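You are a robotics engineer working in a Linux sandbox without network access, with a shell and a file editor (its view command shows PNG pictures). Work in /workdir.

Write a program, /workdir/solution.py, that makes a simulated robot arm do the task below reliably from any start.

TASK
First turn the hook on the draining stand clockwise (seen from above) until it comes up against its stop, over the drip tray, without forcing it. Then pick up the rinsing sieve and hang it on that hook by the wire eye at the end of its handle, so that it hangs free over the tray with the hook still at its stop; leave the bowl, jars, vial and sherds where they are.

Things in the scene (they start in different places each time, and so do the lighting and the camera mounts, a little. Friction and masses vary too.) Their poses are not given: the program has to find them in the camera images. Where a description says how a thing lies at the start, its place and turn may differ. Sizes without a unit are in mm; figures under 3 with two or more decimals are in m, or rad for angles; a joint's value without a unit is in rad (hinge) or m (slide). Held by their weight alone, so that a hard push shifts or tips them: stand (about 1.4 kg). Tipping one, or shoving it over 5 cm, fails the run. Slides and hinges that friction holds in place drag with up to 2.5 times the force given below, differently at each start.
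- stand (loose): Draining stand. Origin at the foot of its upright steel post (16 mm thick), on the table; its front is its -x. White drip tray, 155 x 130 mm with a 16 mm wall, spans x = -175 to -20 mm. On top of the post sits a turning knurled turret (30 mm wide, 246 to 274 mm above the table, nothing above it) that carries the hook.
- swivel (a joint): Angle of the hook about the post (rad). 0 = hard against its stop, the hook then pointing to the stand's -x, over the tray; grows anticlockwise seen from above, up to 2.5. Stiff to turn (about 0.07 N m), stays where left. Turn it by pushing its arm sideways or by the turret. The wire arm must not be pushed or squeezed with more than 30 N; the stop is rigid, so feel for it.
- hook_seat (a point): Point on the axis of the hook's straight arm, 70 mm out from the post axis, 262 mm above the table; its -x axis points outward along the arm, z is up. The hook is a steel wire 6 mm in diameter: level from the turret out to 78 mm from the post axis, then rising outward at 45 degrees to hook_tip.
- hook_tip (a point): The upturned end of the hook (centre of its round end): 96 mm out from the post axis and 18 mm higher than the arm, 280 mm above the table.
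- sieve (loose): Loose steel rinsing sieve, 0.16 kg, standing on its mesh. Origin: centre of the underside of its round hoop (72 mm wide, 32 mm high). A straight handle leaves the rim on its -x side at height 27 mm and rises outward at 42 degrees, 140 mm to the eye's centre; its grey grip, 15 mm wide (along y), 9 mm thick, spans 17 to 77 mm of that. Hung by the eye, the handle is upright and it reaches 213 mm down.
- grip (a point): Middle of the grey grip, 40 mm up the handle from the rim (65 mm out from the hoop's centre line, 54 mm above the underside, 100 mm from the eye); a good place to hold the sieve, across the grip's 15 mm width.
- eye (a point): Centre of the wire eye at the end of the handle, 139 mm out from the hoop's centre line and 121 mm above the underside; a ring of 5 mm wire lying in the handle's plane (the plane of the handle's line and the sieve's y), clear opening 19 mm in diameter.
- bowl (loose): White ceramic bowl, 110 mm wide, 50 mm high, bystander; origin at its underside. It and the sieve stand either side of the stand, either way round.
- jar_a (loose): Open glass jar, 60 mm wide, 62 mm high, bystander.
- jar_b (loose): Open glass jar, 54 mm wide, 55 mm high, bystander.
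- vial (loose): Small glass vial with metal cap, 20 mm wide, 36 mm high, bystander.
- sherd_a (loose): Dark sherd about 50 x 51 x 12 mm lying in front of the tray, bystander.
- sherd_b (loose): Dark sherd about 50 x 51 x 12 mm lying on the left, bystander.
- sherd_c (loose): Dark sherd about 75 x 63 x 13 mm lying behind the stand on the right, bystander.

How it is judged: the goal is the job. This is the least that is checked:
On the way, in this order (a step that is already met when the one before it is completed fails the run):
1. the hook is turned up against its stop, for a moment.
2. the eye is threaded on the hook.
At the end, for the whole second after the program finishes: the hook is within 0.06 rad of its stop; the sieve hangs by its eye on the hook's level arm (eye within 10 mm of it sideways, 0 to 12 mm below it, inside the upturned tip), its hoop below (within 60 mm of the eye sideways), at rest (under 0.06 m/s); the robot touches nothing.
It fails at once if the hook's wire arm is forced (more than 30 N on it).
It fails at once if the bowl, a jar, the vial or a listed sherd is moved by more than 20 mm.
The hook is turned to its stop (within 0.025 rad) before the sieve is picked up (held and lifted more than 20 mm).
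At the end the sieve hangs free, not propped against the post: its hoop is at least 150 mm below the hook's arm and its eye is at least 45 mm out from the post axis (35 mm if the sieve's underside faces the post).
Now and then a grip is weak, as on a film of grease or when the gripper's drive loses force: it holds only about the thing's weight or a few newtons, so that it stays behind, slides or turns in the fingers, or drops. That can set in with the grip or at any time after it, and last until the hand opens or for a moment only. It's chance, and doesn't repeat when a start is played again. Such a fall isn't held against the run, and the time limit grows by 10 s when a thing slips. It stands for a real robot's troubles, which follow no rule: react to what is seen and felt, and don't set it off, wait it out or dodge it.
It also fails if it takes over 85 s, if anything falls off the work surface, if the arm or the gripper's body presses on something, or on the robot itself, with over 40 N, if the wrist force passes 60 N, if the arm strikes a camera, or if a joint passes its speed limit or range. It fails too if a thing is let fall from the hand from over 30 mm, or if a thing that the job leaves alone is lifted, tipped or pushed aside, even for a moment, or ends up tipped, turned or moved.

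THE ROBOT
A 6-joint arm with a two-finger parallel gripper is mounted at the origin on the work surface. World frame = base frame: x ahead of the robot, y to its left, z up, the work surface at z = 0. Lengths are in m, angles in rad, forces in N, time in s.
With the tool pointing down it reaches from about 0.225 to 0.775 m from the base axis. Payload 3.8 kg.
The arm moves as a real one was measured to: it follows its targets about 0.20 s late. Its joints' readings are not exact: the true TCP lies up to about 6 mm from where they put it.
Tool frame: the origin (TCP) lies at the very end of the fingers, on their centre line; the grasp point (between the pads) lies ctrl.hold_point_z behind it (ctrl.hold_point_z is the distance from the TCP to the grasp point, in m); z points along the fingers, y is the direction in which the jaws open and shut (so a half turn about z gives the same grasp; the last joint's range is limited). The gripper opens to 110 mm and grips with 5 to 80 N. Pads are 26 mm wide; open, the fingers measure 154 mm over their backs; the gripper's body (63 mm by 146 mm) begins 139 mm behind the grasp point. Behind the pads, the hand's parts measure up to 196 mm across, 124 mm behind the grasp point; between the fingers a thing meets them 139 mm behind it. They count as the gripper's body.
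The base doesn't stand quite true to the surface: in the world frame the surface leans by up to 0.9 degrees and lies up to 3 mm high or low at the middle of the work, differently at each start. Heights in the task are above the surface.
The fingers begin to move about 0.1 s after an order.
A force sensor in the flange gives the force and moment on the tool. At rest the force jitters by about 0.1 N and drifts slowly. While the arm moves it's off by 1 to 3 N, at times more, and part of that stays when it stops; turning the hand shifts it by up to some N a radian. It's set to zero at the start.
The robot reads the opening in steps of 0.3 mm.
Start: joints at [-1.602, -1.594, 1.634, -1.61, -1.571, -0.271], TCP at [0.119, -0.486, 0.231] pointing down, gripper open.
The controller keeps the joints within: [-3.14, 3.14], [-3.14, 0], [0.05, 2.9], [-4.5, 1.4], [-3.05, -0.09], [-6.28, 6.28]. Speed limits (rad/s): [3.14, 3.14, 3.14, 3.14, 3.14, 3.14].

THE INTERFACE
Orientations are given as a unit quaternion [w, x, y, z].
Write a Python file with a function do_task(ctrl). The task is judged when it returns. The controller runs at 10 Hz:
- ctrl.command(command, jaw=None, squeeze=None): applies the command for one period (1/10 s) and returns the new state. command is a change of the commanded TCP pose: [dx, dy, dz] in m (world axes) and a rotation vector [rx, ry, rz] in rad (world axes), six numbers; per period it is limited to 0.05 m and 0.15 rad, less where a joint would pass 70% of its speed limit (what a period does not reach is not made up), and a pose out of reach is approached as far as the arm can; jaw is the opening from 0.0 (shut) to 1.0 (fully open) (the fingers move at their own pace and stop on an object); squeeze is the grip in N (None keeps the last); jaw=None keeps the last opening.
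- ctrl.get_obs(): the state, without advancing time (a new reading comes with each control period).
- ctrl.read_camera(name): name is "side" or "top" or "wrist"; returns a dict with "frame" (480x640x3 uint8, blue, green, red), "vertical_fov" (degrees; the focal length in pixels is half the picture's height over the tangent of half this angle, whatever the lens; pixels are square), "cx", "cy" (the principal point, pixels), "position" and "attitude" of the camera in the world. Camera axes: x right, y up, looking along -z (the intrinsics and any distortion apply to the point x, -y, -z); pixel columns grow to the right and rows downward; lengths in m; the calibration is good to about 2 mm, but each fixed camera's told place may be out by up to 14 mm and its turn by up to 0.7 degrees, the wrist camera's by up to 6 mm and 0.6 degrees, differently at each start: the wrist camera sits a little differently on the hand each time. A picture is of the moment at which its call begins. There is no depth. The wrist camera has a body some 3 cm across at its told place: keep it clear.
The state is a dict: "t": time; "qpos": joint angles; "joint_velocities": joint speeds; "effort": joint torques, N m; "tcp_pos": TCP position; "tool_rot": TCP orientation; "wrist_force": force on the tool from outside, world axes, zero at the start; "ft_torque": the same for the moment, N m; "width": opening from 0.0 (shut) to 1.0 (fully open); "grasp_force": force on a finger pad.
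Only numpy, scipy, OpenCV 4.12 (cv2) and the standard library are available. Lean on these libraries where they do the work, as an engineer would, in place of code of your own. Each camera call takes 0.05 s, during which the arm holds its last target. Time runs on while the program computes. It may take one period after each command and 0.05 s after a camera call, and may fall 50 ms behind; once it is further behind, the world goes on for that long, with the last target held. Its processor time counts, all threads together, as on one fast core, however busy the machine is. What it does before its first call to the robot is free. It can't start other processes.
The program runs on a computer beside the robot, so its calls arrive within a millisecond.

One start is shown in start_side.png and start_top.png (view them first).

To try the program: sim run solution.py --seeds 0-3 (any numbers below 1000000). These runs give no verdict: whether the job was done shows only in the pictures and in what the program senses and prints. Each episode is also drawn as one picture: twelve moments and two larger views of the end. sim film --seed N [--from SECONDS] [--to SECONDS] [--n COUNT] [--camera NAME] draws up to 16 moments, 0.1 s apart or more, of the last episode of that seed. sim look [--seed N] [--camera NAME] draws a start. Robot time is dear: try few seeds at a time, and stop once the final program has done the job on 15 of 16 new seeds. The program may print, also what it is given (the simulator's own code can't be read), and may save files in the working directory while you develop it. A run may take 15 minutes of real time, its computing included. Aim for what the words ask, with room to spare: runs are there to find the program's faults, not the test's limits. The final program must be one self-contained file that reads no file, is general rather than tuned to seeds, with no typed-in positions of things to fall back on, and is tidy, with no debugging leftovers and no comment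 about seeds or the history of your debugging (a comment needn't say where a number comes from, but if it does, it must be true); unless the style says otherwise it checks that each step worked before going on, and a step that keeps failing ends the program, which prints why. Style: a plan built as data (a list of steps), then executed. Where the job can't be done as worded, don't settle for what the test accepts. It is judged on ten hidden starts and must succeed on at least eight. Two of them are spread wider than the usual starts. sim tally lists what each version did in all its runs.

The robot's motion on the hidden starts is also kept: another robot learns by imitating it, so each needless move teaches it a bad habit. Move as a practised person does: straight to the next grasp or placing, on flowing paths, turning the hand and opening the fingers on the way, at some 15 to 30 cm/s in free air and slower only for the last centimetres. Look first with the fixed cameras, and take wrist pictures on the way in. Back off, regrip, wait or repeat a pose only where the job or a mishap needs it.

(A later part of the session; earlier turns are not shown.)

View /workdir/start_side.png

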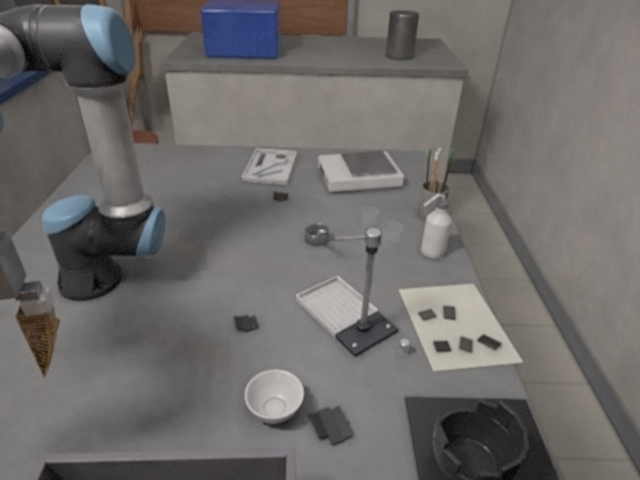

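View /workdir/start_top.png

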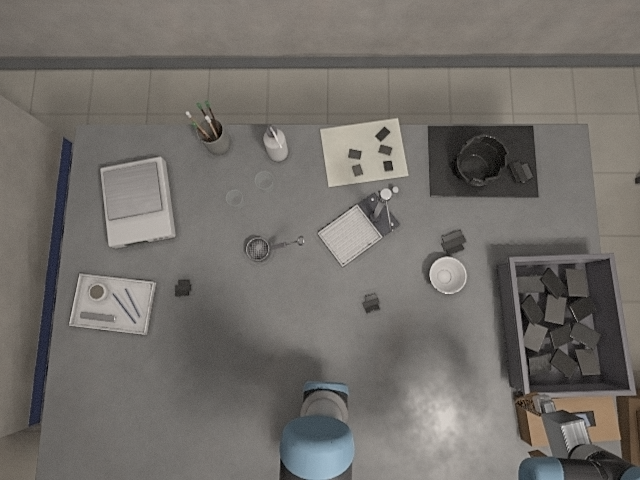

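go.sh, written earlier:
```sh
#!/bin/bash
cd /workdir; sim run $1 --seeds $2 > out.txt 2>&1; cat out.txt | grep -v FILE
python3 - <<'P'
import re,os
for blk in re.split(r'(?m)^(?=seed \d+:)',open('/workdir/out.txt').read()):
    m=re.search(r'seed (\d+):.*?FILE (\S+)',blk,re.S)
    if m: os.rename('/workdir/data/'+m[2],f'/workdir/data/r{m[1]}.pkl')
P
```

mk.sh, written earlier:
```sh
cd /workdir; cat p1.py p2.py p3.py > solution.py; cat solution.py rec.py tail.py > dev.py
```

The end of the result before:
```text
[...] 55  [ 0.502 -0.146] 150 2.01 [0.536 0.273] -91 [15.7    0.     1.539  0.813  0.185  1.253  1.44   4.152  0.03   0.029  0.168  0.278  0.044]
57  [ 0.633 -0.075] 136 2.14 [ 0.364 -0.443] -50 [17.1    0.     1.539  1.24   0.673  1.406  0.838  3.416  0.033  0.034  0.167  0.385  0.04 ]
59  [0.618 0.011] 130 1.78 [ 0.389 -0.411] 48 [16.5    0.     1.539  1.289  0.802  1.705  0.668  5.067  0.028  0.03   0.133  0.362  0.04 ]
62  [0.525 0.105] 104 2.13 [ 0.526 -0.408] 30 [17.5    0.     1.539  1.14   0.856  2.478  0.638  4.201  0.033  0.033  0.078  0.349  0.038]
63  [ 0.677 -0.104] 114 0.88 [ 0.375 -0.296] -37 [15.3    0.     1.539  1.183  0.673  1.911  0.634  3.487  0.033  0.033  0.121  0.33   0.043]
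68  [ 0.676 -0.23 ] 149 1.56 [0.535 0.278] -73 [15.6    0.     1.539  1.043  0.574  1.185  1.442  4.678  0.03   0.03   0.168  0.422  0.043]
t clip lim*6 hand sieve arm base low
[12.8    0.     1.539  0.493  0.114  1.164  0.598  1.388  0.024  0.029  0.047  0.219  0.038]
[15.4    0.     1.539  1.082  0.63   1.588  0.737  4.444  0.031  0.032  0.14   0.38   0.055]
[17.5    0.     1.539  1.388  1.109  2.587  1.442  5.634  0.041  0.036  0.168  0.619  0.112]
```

```bash
cd /workdir && sh mk.sh; cat solution.py; cat go.sh mkfault.py
```

```bash
cd /workdir && sim tally; ls
```

```text
"""Turn the draining stand's hook to its stop, then hang the rinsing sieve on it.

The fixed cameras give rough poses. On each way in, edge models of the stand and the sieve are
fitted to wrist pictures and the path bends to the result. The job itself is the list PLAN.
Units: m, rad, N, s.
"""
from collections import deque, namedtuple
from itertools import product

import cv2
import numpy as np
from scipy.spatial.transform import Rotation

cv2.setNumThreads(1)
X, Y, Z = np.eye(3)
inv, norm = np.linalg.inv, np.linalg.norm


class Mishap(Exception):
    """A step did not work."""


# ---------------------------------------------------------------- poses (4x4 matrices)

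def pose(position=(0, 0, 0), rotvec=(0, 0, 0)):
    T = np.eye(4)
    T[:3, :3] = cv2.Rodrigues(np.array(rotvec, float))[0]
    T[:3, 3] = position
    return T


def pose_from_quat(position, wxyz):
    return pose(position, Rotation.from_quat(wxyz, scalar_first=True).as_rotvec())


def nudge(p, pivot):
    """A shift p[:3] and a turn p[3:6] about the point pivot."""
    return pose(pivot + p[:3], p[3:6]) @ pose(-pivot)


def apply(T, points):
    return np.asarray(points) @ T[:3, :3].T + T[:3, 3]


def turn_between(A, B):
    """Rotation vector, in world axes, that takes A's attitude to B's."""
    return Rotation.from_matrix(B[:3, :3] @ A[:3, :3].T).as_rotvec()


def nudge_between(A, B, pivot):
    """The p for which A @ nudge(p, pivot) is B."""
    relative = inv(A) @ B
    return np.r_[apply(relative, pivot) - pivot, turn_between(np.eye(4), relative)]


def yaw_of(T):
    return np.arctan2(T[1, 0], T[0, 0])


def wrap(angle):
    return (angle + np.pi) % (2 * np.pi) - np.pi


def steps(half_range, step):
    return step * np.arange(-round(half_range / step), round(half_range / step) + 1)


def flat_shifts(half_range, step):
    return np.array(list(product(steps(half_range, step), steps(half_range, step), [0.0])))


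# ---------------------------------------------------------------- edge models
# A model is an array of samples: point (3), tangent (3), wire radius (0 for a plain edge),
# and 1 if the wire is known to be lighter than what lies beside it.

def line(a, b, count, radius=0.0, light=0):
    a, b = np.array(a, float), np.array(b, float)
    points = a + np.outer((np.arange(count) + 0.5) / count, b - a)
    return np.column_stack([points, np.tile([*(b - a) / norm(b - a), radius, light], (count, 1))])


def polyline(corners, count, radius=0.0, light=0):
    return np.vstack([line(a, b, count, radius, light) for a, b in zip(corners, corners[1:])])


def circle(centre, size, count, radius=0.0, u=X, v=Y):
    a = 2 * np.pi * (np.arange(count)[:, None] + 0.5) / count
    points = np.array(centre) + size * (np.cos(a) * u + np.sin(a) * v)
    return np.column_stack([points, np.cos(a) * v - np.sin(a) * u, np.tile([radius, 0], (count, 1))])


def moved(T, model):
    return np.concatenate([apply(T, model[..., :3]), model[..., 3:6] @ T[:3, :3].T, model[..., 6:]], axis=-1)


# The stand, in its own frame, with the hook at its stop.
ARM_HEIGHT, ELBOW_OUT, TIP_OUT, TIP_RISE, WIRE = 0.262, 0.078, 0.096, 0.018, 0.003
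SWIVELS = np.arange(-0.1, 2.6, 0.02)
TRAY = polyline([(-0.1735, -0.0635, 0.016), (-0.0215, -0.0635, 0.016), (-0.0215, 0.0635, 0.016),
                 (-0.1735, 0.0635, 0.016), (-0.1735, -0.0635, 0.016)], 14, 0.0015, light=1)
PLATE = polyline([(-0.02, -0.065, 0.012), (0.05, -0.065, 0.012), (0.05, 0.065, 0.012), (-0.02, 0.065, 0.012)], 8)
POST = np.vstack([line((0, 0, 0.03), (0, 0, 0.22), 16, 0.008), line((0, 0, 0.25), (0, 0, 0.272), 4, 0.015)])
TURRET = circle((0, 0, 0.274), 0.0145, 24)
HOOK = np.vstack([line((-0.024, 0, ARM_HEIGHT), (-ELBOW_OUT, 0, ARM_HEIGHT), 16, WIRE),
                  line((-ELBOW_OUT, 0, ARM_HEIGHT), (-TIP_OUT, 0, ARM_HEIGHT + TIP_RISE), 8, WIRE)])
BASE = np.vstack([TRAY, PLATE])

# The sieve, in its own frame.
SLOPE = np.radians(42)
ALONG = np.array([-np.cos(SLOPE), 0, np.sin(SLOPE)])        # up the handle
EYE = np.array([-0.139, 0, 0.121])
GRIP = EYE - 0.100 * ALONG
RIM = circle((0, 0, 0.032), 0.035, 28, 0.001)
SLEEVE = np.vstack([line(EYE - 0.118 * ALONG + y * Y, EYE - 0.065 * ALONG + y * Y, 8) for y in (-0.0072, 0.0072)])
ROD = line(EYE - 0.058 * ALONG, EYE - 0.017 * ALONG, 10, 0.0025)
RING = circle(EYE, 0.0118, 20, 0.0025, ALONG, Y)
SIEVE = np.vstack([RIM, SLEEVE, ROD, RING])
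HOOP = np.array([0, 0, 0.016])
HOOP_CORNERS = np.vstack([RIM[:, :3], RIM[:, :3] * (1, 1, 0)])
MESH_PROBES = np.vstack([circle((0, 0, 0.02), size, count) for size, count in [(0.008, 4), (0.02, 8), (0.031, 12)]])[:, :3]
CLEAR_PROBES = np.vstack([circle((0, 0, 0.016), 0.054, 14)] +
                         [line(GRIP + y * Y, EYE + 0.02 * ALONG + y * Y, 5) for y in (-0.028, 0.028)])[:, :3]

# The open hand as the wrist camera sees it, in the tool frame (measured from wrist pictures).
FINGER_EDGES = np.vstack([line(np.multiply(a, (1, side, 1)), np.multiply(b, (1, side, 1)), count)
                          for side in (-1, 1) for a, b, count in [
                              ((-0.0077, 0.05446, -0.00617), (0.0077, 0.05446, -0.00617), 8),
                              ((0.01283, 0.05446, -0.012), (0.01131, 0.05373, -0.105), 24),
                              ((-0.01044, 0.06292, -0.010), (-0.01284, 0.07936, -0.060), 14)]])
BODY_EDGE = line((-0.02863, -0.025, -0.16938), (-0.02863, 0.010, -0.16938), 24)
FULL_OPENING = 0.110


# ---------------------------------------------------------------- pictures

GREY, BROWN = (0.114, 0.587, 0.299), (-1, 0, 1)     # mixes of blue, green and red


def sample(image, uv):
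    """Bilinear values of an image at pixel positions (..., n, 2); zero outside it."""
    flat = uv.reshape(-1, *uv.shape[-2:]).astype(np.float32)
    return cv2.remap(image, flat, None, cv2.INTER_LINEAR).reshape(uv.shape[:-1] + image.shape[2:])


def gradient_of(image):
    return cv2.merge([cv2.Scharr(image, -1, 1, 0, scale=1 / 32), cv2.Scharr(image, -1, 0, 1, scale=1 / 32)])


def direction_field(gradient, noise, blur):
    """Edge direction as a doubled angle, so that light-on-dark and dark-on-light count alike."""
    gx, gy = cv2.split(gradient)
    energy = gx * gx + gy * gy + noise ** 2
    return cv2.GaussianBlur(cv2.merge([(gx * gx - gy * gy) / energy, 2 * gx * gy / energy]), (0, 0), blur)


class View:
    """One picture with its camera's pose (x right, y down, z ahead)."""

    def __init__(self, shot, noise=3.0, mix=GREY):
        self.frame, self.noise = shot["frame"], noise
        self.focal = self.frame.shape[0] / 2 / np.tan(np.radians(shot["vertical_fov"]) / 2)
        self.centre = np.array([shot["cx"], shot["cy"]])
        self.camera = pose_from_quat(shot["position"], shot["attitude"]) @ pose(rotvec=np.pi * X)
        self.image = cv2.transform(self.frame.astype(np.float32), np.array([mix], np.float32))
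        self.gradient = gradient_of(cv2.GaussianBlur(self.image, (0, 0), 0.6))
        self.clear = np.ones(self.image.shape, np.uint8)
        self.fields = {}

    def project(self, points):
        local = (points - self.camera[:3, 3]) @ self.camera[:3, :3]
        depth = np.maximum(local[..., 2], 0.01)
        return self.centre + self.focal * local[..., :2] / depth[..., None], depth

    def trace(self, model):
        """Pixel position, unit normal and half width in pixels of each sample."""
        uv, depth = self.project(model[..., :3])
        along = self.project(model[..., :3] + 1e-4 * model[..., 3:6])[0] - uv
        along /= norm(along, axis=-1, keepdims=True) + 1e-12
        return uv, along[..., ::-1] * (-1, 1), self.focal * model[..., 6] / depth

    def hide(self, solids):
        """Ignore what lies behind these convex solids, each given by its corners."""
        for corners in solids:
            hull = cv2.convexHull(self.project(corners)[0].astype(np.int32))
            cv2.fillConvexPoly(self.clear, hull, 0)
            cv2.polylines(self.clear, [hull], True, 0, 5)
        self.gradient[self.clear == 0] = 0
        self.fields = {}

    def texture(self):
        """How strongly the picture varies in two directions at once, as a mesh does, over plain table."""
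        level = np.log(np.sqrt(np.maximum(cv2.cornerMinEigenVal(self.image, 3, 3), 0)) + 1)
        return (level - np.median(level)) * self.clear

    def support(self, models, shifts=np.zeros((1, 3)), blur=0.7):
        """How well the picture's edges follow each sample (-1 to 1), as [model, shift, sample]."""
        if blur not in self.fields:
            self.fields[blur] = direction_field(self.gradient, self.noise, blur)
        models = np.asarray(models)
        _, normal, half = self.trace(models)
        uv = self.project(models[:, None, :, :3] + shifts[:, None])[0]
        side = (normal * half[..., None])[:, None]
        field = (sample(self.fields[blur], uv + side) + sample(self.fields[blur], uv - side)) / 2
        nx, ny = normal[:, None, :, 0], normal[:, None, :, 1]
        return field[..., 0] * (nx * nx - ny * ny) + field[..., 1] * (2 * nx * ny)

    def best_pose(self, model, poses, shifts, blur=0.7):
        """Of these poses, each tried with these small shifts, the one with most support: (support, pose)."""
        score = self.support([moved(T, model) for T in poses], shifts, blur).mean(-1)
        i, j = np.unravel_index(score.argmax(), score.shape)
        return score[i, j], pose(shifts[j]) @ poses[i]

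    def find_edges(self, model, reach):
        """For each sample, the best edge (or pair of edges) across it: pixel, normal, weight."""
        uv, normal, half = self.trace(model)
        offsets = steps(reach + 0.5, 0.5)
        sides = []
        for side in (-1, 1):
            g = sample(self.gradient, uv[:, None] + normal[:, None] * (offsets + side * half[:, None])[..., None])
            across = g[..., 0] * normal[:, :1] + g[..., 1] * normal[:, 1:]
            across = np.where(model[:, 7:] > 0, np.maximum(-side * across, 0), np.abs(across))
            sides.append(np.sqrt(across) * (across / (norm(g, axis=-1) + 1e-6)) ** 2)
        strength = 0.7 * np.sqrt(sides[0] * sides[1]) + 0.15 * (sides[0] + sides[1])
        before, middle, after = strength[:, :-2], strength[:, 1:-1], strength[:, 2:]
        peaks = np.where((middle >= before) & (middle > after), middle, 0)
        best = np.argmax(peaks * np.exp(-(offsets[1:-1] / reach) ** 2), axis=1)
        a, b, c, peak = (v[np.arange(len(uv)), best] for v in (before, middle, after, peaks))
        offset = offsets[best + 1] + 0.25 * np.clip((a - c) / np.minimum(a - 2 * b + c, -1e-6), -1, 1)
        return uv + normal * offset[:, None], normal, peak ** 4 / (peak ** 4 + self.noise ** 2)


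def fit(models, views, start, spread, reaches):
    """Robustly fit parameters p, with prior N(0, spread), so that models(p)[i] lies on the edges of
    views[i]. Returns p and how well each sample was matched (0 to 1)."""
    p, prior = np.array(start, float), np.array(spread, float) ** -2
    for reach in reaches:
        found = [view.find_edges(model, reach) for view, model in zip(views, models(p))]
        weight = np.concatenate([f[2] for f in found])

        def errors(q):
            return np.concatenate([((view.project(model[:, :3])[0] - uv) * normal).sum(1)
                                   for view, model, (uv, normal, _) in zip(views, models(q), found)])

        error = errors(p)
        jacobian = np.column_stack([(errors(p + d) - error) / 1e-5 for d in 1e-5 * np.eye(len(p))])
        step = np.zeros(len(p))
        for scale in reach * np.array([1, 0.6, 0.4, 0.4]):
            weighted = jacobian.T * (weight / (1 + ((error + jacobian @ step) / scale) ** 2) ** 2)
            step = -np.linalg.solve(weighted @ jacobian + np.diag(prior), weighted @ error + prior * p)
        p = p + step
    return p, weight * (np.abs(error + jacobian @ step) < 1.2)


def calibrate_wrist(shot, tool):
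    """The wrist camera's true pose in the tool frame, from the outline of the open hand."""
    views = [View(shot, 1.5, BROWN), View(shot)]
    told = views[0].camera = views[1].camera = inv(tool) @ views[0].camera

    def models(p):
        return [moved(nudge(p, told[:3, 3]), edges) for edges in (FINGER_EDGES, BODY_EDGE)]

    spread = [0.003] * 3 + [0.005] * 3
    p, _ = fit(models, views[:1], np.zeros(6), spread, [16, 8, 4])
    p, matched = fit(models, views, p, spread, [30, 8, 3, 3])
    if matched.mean() < 0.4:
        raise Mishap("the wrist camera does not show the fingers where they should be")
    return inv(nudge(p, told[:3, 3])) @ told


# ---------------------------------------------------------------- searching the table from above

SEARCH_X, SEARCH_Y = (0.12, 0.86), (-0.64, 0.64)     # the part of the table within the arm's reach


def table_grid(cell, height):
    x, y = np.arange(*SEARCH_X, cell), np.arange(*SEARCH_Y, cell)
    return np.stack(np.broadcast_arrays(x[None, :], y[:, None], height), axis=-1)


def peaks_of(score, spacing, count):
    """Indices of the highest local maxima of a map."""
    found = np.argwhere(score == cv2.dilate(score, np.ones((spacing, spacing))))
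    return [tuple(i) for i in found[np.argsort(-score[tuple(found.T)])[:count]]]


class Stand:
    """Estimate of the stand's pose and the hook's angle."""

    def __init__(self, anchor):
        self.anchor, self.p = anchor, np.zeros(7)       # p: shift and turn from the anchor, then the swivel
        self.spread = [0.02, 0.02, 0.004, 0.008, 0.008, 0.1, 10.0]
        self.votes = np.where(SWIVELS < 0.3, -np.inf, 0)      # the hook does not start at its stop

    @property
    def swivel(self):
        return self.p[6]

    def frame(self, p=None):
        return self.anchor @ nudge(self.p if p is None else p, ARM_HEIGHT * Z)

    def hook_frame(self, swivel):
        """On the post's axis at the arm's height, with x pointing out along the arm."""
        return self.frame() @ pose(ARM_HEIGHT * Z, (np.pi + swivel) * Z)

    def model(self, p):
        return moved(self.frame(p), np.vstack([BASE, POST, TURRET, moved(pose(rotvec=p[6] * Z), HOOK)]))

    def fix_at_stop(self):
        """From now on only allow for the arm's own errors: seen from the front, the hook is faint against the post."""
        self.anchor, self.p = self.frame(), np.zeros(7)
        self.spread = [0.004, 0.004, 0.002, 0.006, 0.006, 0.02, 0.0002]

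    def vote_swivel(self, view, frame, weight=1.0):
        """Add a picture's evidence on the hook's angle and take the best angle so far."""
        self.votes += weight * view.support([moved(frame @ pose(rotvec=angle * Z), HOOK) for angle in SWIVELS])[:, 0].mean(1)
        self.p[6] = SWIVELS[self.votes.argmax()]

    def track(self, view, search=0.0):
        """Fit the estimate to a wrist picture. Returns whether the stand was seen, and whether its hook was."""
        start = self.p.copy()
        if search:
            frame = self.frame()
            turned = [frame @ pose(rotvec=angle * Z) for angle in steps(4 * search, 0.04)]
            _, rough = view.best_pose(moved(inv(frame), self.model(start)[::2]), turned, flat_shifts(search, search / 8), 1.5)
< truncated lines 325-754 >
... 0.04)]
                _, rough = view.best_pose(SIEVE, turned, flat_shifts(size, size / 7), 1.5)
                found, matched = fit_sieve(view, rough, anchor, self.spread)
                if matched > 0.5:
                    self.sieve, sightings = found, sightings + 1

        def backed(distance):
            return waypoint(self.sieve @ grasp @ pose(-distance * Z), yaw)

        near_yaw = np.clip(arm.lead[3], self.front_yaw - 0.5, self.front_yaw + 0.5)     # keeps the last joint in range
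        yaw = near_yaw + wrap(yaw_of(self.sieve) - near_yaw)
        grasps = [pose(GRIP, np.radians(lean) * Y) @ DOWN @ pose(self.ctrl.hold_point_z * Z) for lean in (0, 10, -10, 20, 30, 40)]
        room = [min(self.clearance(self.sieve @ g @ pose(-d * Z), OPEN_FOR_GRIP) for d in (0, 0.06, STANDOFF)) for g in grasps]
        grasp = grasps[np.argmax(np.minimum(room, 0.025))]
        if max(room) < 0.005:
            raise Mishap("the sieve lies too close to the post to get at its grip")
        lead_in = self.way_over_stand(backed(STANDOFF), OPEN_FOR_GRIP)
        arm.set_jaw(OPEN_FOR_GRIP)
        arm.follow(lambda: lead_in + [(backed(STANDOFF), FAST)], watch)
        if not sightings and not arm.wait_for(lambda: watch() or sightings, 1.0):
            raise Mishap("the wrist camera does not see the sieve")
        arm.follow(lambda: [(backed(0.035), 0.2), (backed(0), 0.1)], watch, within=0.005)

    def grip_sieve(self):
        arm = self.arm
        arm.set_jaw(0, SQUEEZE)
        arm.wait_for(lambda: arm.state["grasp_force"] > 2 or arm.opening < 0.004, 1.0)
        if not 0.009 < arm.opening < 0.019:
            raise Mishap(f"the fingers closed to {1000 * arm.opening:.0f} mm, not on the sieve's grip")
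        self.held = self.gripped = inv(arm.tool) @ self.sieve
        self.doubts = self.sightings = 0

    # ---- watching the hold

    def see_hold(self):
        """Find the eye in a wrist picture and update the sieve's pose in the hand."""
        view, tool = self.arm.look()

        def settled(anchor, spread):
            p, matched = fit(lambda q: [moved(tool @ anchor @ nudge(q, GRIP), EYE_END)], [view], np.zeros(6), spread, [5, 3, 2])
            return anchor @ nudge(p, GRIP), matched.mean()

        held, matched = settled(self.held, [0.0007, 0.001, 0.0007, 0.005, 0.02, 0.005])
        if matched < 0.6:
            sinks = np.outer([-0.006, 0, 0.006, 0.012], Z)
            support = view.support(moved(tool @ self.gripped, SLIPPED_EYES), sinks @ tool[:3, :3].T, 1.5).mean(-1)
            slip, sink = np.unravel_index(support.argmax(), support.shape)
            other, better = settled(pose(sinks[sink]) @ self.gripped @ SLIPS[slip], [0.004, 0.001, 0.004, 0.01, 0.05, 0.01])
            if better > matched + 0.2:
                held, matched = other, better
        self.doubts = 0 if matched > 0.45 else self.doubts + 1
        if not self.doubts:
            self.held = held
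        return view, tool

    def watch_hold(self):
        """Check the fingers in every period and the eye in every few; track the hook while it is in view."""
        arm, stand = self.arm, self.stand
        out, aside, up = self.eye_by_hook()
        hook_in_view = TIP_OUT + 0.010 < out and norm([out - TIP_OUT, aside, up]) < 0.11 and arm.would_see(stand.model(stand.p))
        if arm.ticks % (2 if hook_in_view else 3) == 0 or self.doubts:
            view, tool = self.see_hold()
            if hook_in_view:
                hide_sieve(view, tool @ self.held)
                self.sightings += stand.track(view, 0.004 if self.sightings else 0.012)[0]
        if self.eye_on_hook():
            return
        if arm.opening < SLEEVE_HELD:
            raise Mishap("the sieve's grip has slid out of the fingers")
        if self.doubts >= 3:
            raise Mishap("the eye is no longer seen in the hand")
        if norm(apply(self.held, EYE) - apply(self.gripped, EYE)) > 0.022:
            raise Mishap("the sieve has slipped too far in the fingers")

    # ---- hanging it up

    def eye_at(self, out, up, tilt):
        """Waypoint that puts the held sieve's eye at this place by the hook. It keeps a hair to the
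        side of the stop, so that any rubbing presses the hook against it."""
        sieve = self.stand.hook_frame(0) @ pose((out, -0.0007, up), tilt * Y) @ pose(-EYE)
        return waypoint(sieve @ inv(self.held), self.front_yaw)

    def eye_by_hook(self):
        """Where the held sieve's eye is: out from the post, aside, above the arm."""
        return apply(inv(self.stand.hook_frame(0)) @ self.arm.tool @ self.held, EYE)

    def eye_on_hook(self):
        out, aside, up = self.eye_by_hook()
        return 0.02 < out < TIP_OUT - 0.004 and np.hypot(aside, up - max(0, out - ELBOW_OUT)) < 0.015

    def round_stand(self, start, goal, shares):
        """Waypoints at these shares of the way from start to goal, passing in front of the stand."""
        path = detour(start[:2], goal[:2], apply(self.stand.hook_frame(0), 0.03 * X)[:2], 0.165)
        run = np.cumsum(np.r_[0, norm(np.diff(path, axis=0), axis=1)])
        ways = start + np.outer(shares, goal - start)
        ways[:, :2] = np.column_stack([np.interp(shares * run[-1], run, column) for column in path.T])
        return ways

    def carry_to_hook(self):
        arm = self.arm
        start, goal = arm.lead, self.eye_at(*APPROACH[0][:3])
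        shares = np.linspace(0, 1, 13)[1:-1]
        ways = self.round_stand(start, goal, shares)
        ways[:, 2] = np.interp(shares, [0, 0.1, 0.4, 1], [start[2], start[2] + 0.08, goal[2] - 0.06, goal[2]])
        ways[:, 3] = np.interp(shares, [0, 0.85], [start[3], goal[3]])
        ways[:, 4] = np.interp(shares, [0.5, 1], [start[4], goal[4]])
        arm.move([(start + np.r_[0.03 * Z, 0, 0, 0], STEADY)] + [(way, FAST) for way in ways], self.watch_hold)
        arm.follow(lambda: [(self.eye_at(*place), speed) for *place, speed in APPROACH], self.watch_hold)
        if not self.sightings and not arm.wait_for(lambda: self.watch_hold() or self.sightings, 1.0):
            raise Mishap("the wrist camera does not see the hook")

    def thread_eye(self):
        """Slide the eye down the upturned end and in along the arm, then lower it until the arm takes the weight."""
        arm = self.arm
        forces, moments = deque(maxlen=6), deque(maxlen=4)

        def watch():
            forces.append(arm.state["wrist_force"])
            if norm(forces[-1] - forces[0]) > 9:
                raise Mishap("the eye has caught on something")
            self.watch_hold()

        def borne():
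            moments.append(arm.state["ft_torque"] @ arm.tool[:3, 1])
            return arm.opening < SLEEVE_HELD or (self.eye_by_hook()[2] < -0.004 and max(moments) - moments[-1] > 0.15)

        arm.follow(lambda: [(self.eye_at(*place), speed) for *place, speed in THREAD], watch)
        felt = arm.move([(self.eye_at(SEAT_OUT, -0.014, HANGING_TILT), 0.009)], borne, within=0.001)
        arm.halt()
        if not felt and not self.doubts and norm(apply(self.held, EYE) - apply(self.gripped, EYE)) < 0.003:
            raise Mishap("the eye does not come to rest on the hook")

    def release(self):
        arm = self.arm
        self.sieve, self.held = arm.tool @ self.held, None
        arm.set_jaw(OPEN_FOR_GRIP)
        arm.wait_for(lambda: arm.opening > 0.028, 1.0)
        arm.move([(waypoint(arm.tool @ pose(-0.07 * Z), arm.lead[3]), 0.18)], within=0.01)

    def confirm_hanging(self):
        """See that the sieve hangs on the level arm, and that it has stopped swinging."""
        arm, stand = self.arm, self.stand
        hanging = stand.hook_frame(0) @ pose((SEAT_OUT, 0, -0.008), HANGING_TILT * Y) @ pose(-EYE)
        swings = [hanging @ nudge(np.r_[0, 0, 0, hanging[:3, :3].T @ turn], EYE) for turn in flat_shifts(0.2, 0.04)]
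        hoops, misses = deque(maxlen=3), 0
        for _ in range(100):
            view, _ = arm.look()
            _, rough = view.best_pose(SIEVE, swings, np.outer(steps(0.016, 0.004), stand.hook_frame(0)[:3, 0]), 1.5)
            found, matched = fit_sieve(view, rough, rough, [0.005] * 3 + [0.1] * 3)
            out, aside, up = apply(inv(stand.hook_frame(0)) @ found, EYE)
            if matched > 0.4 and 0.045 < out < 0.085 and abs(aside) < 0.01 and -0.02 < up < 0.004:
                hoops.append(apply(found, HOOP))
                misses = 0
            else:
                hoops.clear()
                misses += 1
            if misses == 6:
                raise Mishap("the sieve is not seen hanging on the hook")
            if len(hoops) == 3 and norm(np.ptp(hoops, axis=0)) < 0.004:
                break
            arm.tick()
        self.sieve = found

    def confirm_hook_at_stop(self):
        """The eye rides on the arm, so its bearing from the post is the hook's angle."""
        out, aside, _ = apply(inv(self.stand.hook_frame(0)) @ self.sieve, EYE)
        if aside / out > 0.06:
            raise Mishap("the hook has come away from its stop")

    # ---- recovering

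    def put_down(self):
        """Stand the sieve on the nearest free spot, if it is still in the hand."""
        arm = self.arm
        arm.halt()
        if self.held is None or arm.opening < EMPTY:
            return
        if self.eye_on_hook():
            out = self.eye_by_hook()[0]
            arm.move([(self.eye_at(*place), CAREFUL) for *place, _ in (APPROACH + THREAD)[::-1] if place[0] > out])
        if self.doubts or arm.opening < SLEEVE_HELD:
            self.held = self.gripped @ nudge(np.r_[0, 0, 0, 0.5 * Y], GRIP) @ pose(-0.04 * ALONG * (arm.opening < SLEEVE_HELD))
        out, aside, up = apply(inv(self.stand.hook_frame(0)) @ hand_pose(arm.lead) @ self.held, EYE)
        if 0 < out < 0.14 and abs(aside) < 0.05 and abs(up) < 0.08:
            arm.move([(arm.lead + np.r_[(0.15 - out) * self.stand.hook_frame(0)[:3, 0], 0, 0, 0], 0.1)])
        now = hand_pose(arm.lead) @ self.held
        lowest = apply(now, HOOP_CORNERS)[:, 2].min()
        places = sorted([*self.places, self.sieve[:3, 3]], key=lambda place: norm((place - now[:3, 3])[:2]))
        for place in places:
            spot = pose(np.r_[place[:2], self.sieve[2, 3]], yaw_of(now) * Z)
            if min(self.clearance(spot @ inv(hold), OPEN_FOR_GRIP) for hold in (self.held, self.gripped)) > 0.04:
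                break
        goal = waypoint(spot @ inv(self.held), arm.lead[3])
        height = 0.08 if norm((place - now[:3, 3])[:2]) > 0.06 else np.clip(lowest, 0.02, 0.08)
        ways = self.round_stand(arm.lead, goal + np.r_[height * Z, 0, 0, 0], np.linspace(0, 1, 7)[1:])
        arm.move([(way, 0.2) for way in ways], lambda: arm.opening < EMPTY)
        forces = deque(maxlen=5)

        def landed():
            forces.append(arm.state["wrist_force"][2])
            return forces[-1] - min(forces) > 4 or arm.opening < EMPTY

        arm.move([(goal + np.r_[0.02 * Z, 0, 0, 0], 0.08), (goal - np.r_[0.002 * Z, 0, 0, 0], 0.03)], landed, within=0.002)
        arm.halt()

    def find_sieve_again(self):
        """Open the hand, rise, and look for the sieve where it was let go or fell."""
        arm = self.arm
        arm.halt()
        near = apply(self.sieve if self.held is None else arm.tool @ self.held, HOOP)
        self.held = None
        arm.set_jaw(0.07)
        arm.wait_for(lambda: arm.opening > 0.04, 1.0)
        back = waypoint(arm.tool @ pose(-0.08 * Z), arm.lead[3])
        for height, radius in [(0.035 + STANDOFF, 0.12), (ARM_HEIGHT + HOVER, 0.24)]:
            above = np.r_[back[:2], max(height, back[2]), back[3], 0, 0]
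            if self.clearance(hand_pose(above), 0.07) < 0.03:
                continue
            arm.move([(back, 0.18), (above, FAST)], within=0.01)
            back = above
            found = find_fallen_sieve(arm.look()[0], near, radius)
            if found is not None:
                self.sieve, self.spread = found, FALLEN_SPREAD
                return
            arm.set_jaw(FULL_OPENING)
        raise Mishap("the sieve is not seen standing on its mesh near where it fell")


# ---------------------------------------------------------------- the plan

# If a step fails, its recovery steps are run and the plan goes on from its resume step.
Step = namedtuple("Step", "action recovery resume")
START_OVER = [Job.put_down, Job.find_sieve_again], Job.reach_for_sieve
PLAN = [
    Step(Job.survey, [], Job.survey),
    Step(Job.straddle_hook, [], Job.straddle_hook),
    Step(Job.push_hook_to_stop, [], Job.straddle_hook),
    Step(Job.reach_for_sieve, *START_OVER),
    Step(Job.grip_sieve, *START_OVER),
    Step(Job.carry_to_hook, *START_OVER),
    Step(Job.thread_eye, *START_OVER),
    Step(Job.release, *START_OVER),
    Step(Job.confirm_hanging, *START_OVER),
    Step(Job.confirm_hook_at_stop, [], Job.confirm_hanging),
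]
TRIES = 4


def do_task(ctrl):
    job = Job(ctrl)
    actions, failures, index = [step.action for step in PLAN], [0] * len(PLAN), 0
    while index < len(PLAN):
        step = PLAN[index]
        try:
            step.action(job)
            index += 1
        except Mishap as mishap:
            failures[index] += 1
            print(f"{step.action.__name__} failed: {mishap}")
            try:
                if failures[index] == TRIES:
                    raise Mishap(f"{step.action.__name__} failed {TRIES} times")
                for action in step.recovery:
                    action(job)
            except Mishap as reason:
                print(f"Giving up: {reason}.")
                return
            index = actions.index(step.resume)
    print("Done: the sieve hangs on the hook, and the hook is at its stop.")
#!/bin/bash
cd /workdir; sim run $1 --seeds $2 > out.txt 2>&1; cat out.txt | grep -v FILE
python3 - <<'P'
import re,os
for blk in re.split(r'(?m)^(?=seed \d+:)',open('/workdir/out.txt').read()):
    m=re.search(r'seed (\d+):.*?FILE (\S+)',blk,re.S)
    if m: os.rename('/workdir/data/'+m[2],f'/workdir/data/r{m[1]}.pkl')
P
import sys,pickle
from dv import load
spec=eval(sys.argv[1])
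table=[(list(map(float,load(s)['top']['position'])),v) for s,v in spec.items()]
open('devf.py','w').write(open('dev.py').read()+f'''
class FAULT:
    def __init__(s,c): s.c=c; s.hold_point_z=c.hold_point_z; s.t0=None; s.done=False; s.f=None
    def get_obs(s): return s.c.get_obs()
    def read_camera(s,n):
        d=s.c.read_camera(n)
        if n=='top' and s.f is None: s.f=min({table},key=lambda e:norm(d['position']-e[0]))[1]; print('FAULT',s.f)
        return d
    def command(s,command,jaw=None,squeeze=None):
        t=s.c.get_obs()['t']; kind,delay,dur=s.f
        if jaw==0 and s.t0 is None: s.t0=t
        if s.t0 is not None and jaw!=0: s.done=True
        if s.t0 is not None and not s.done and delay<=t-s.t0<delay+dur:
            if kind=='weak': squeeze=5
            else: jaw=0.33
        return s.c.command(command,jaw=jaw,squeeze=squeeze)
''')
```

```text
version 1, grab.py: 2 runs, on seeds 0-1; peak wrist force 0 N, highest fall 0 mm, largest shift of a thing to be left alone 0 mm
version 2, grab.py: 24 runs, on seeds 0-23; peak wrist force 0 N, highest fall 0 mm, largest shift of a thing to be left alone 0 mm
version 3, ex.py: 1 runs, on seeds 0; peak wrist force 1 N, highest fall 0 mm, largest shift of a thing to be left alone 0 mm
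version 4, dev.py: 1 runs, on seeds 0; peak wrist force 4 N, highest fall 13 mm, largest shift of a thing to be left alone 0 mm
version 5, dev.py: 3 runs, on seeds 0-2; peak wrist force 9 N, highest fall 0 mm, largest shift of a thing to be left alone 0 mm
version 6, dev.py: 8 runs, on seeds 3-10; peak wrist force 6 N, highest fall 0 mm, largest shift of a thing to be left alone 0 mm
version 7, devf.py: 6 runs, on seeds 11-16; peak wrist force 11 N, highest fall 82 mm, largest shift of a thing to be left alone 7 mm
The program as it stands hasn't run.
ba.py
coarse.py
core.py
data
dev.py
devf.py
dims.py
dv.py
ed.py
ex.py
ex_body.py
fing.py
go.sh
grab.py
holds.py
looks
m.png
m2.png
mk.sh
mkfault.py
out.txt
p1.py
p2.py
p3.py
pics
rec.py
replay.py
shots.py
show.py
solution.py
start_side.png
start_top.png
sv.py
syn.py
syn1.txt
syn2.txt
syn3.txt
syn4.txt
t1.py
t2.py
t3.py
t4.py
tail.py
```

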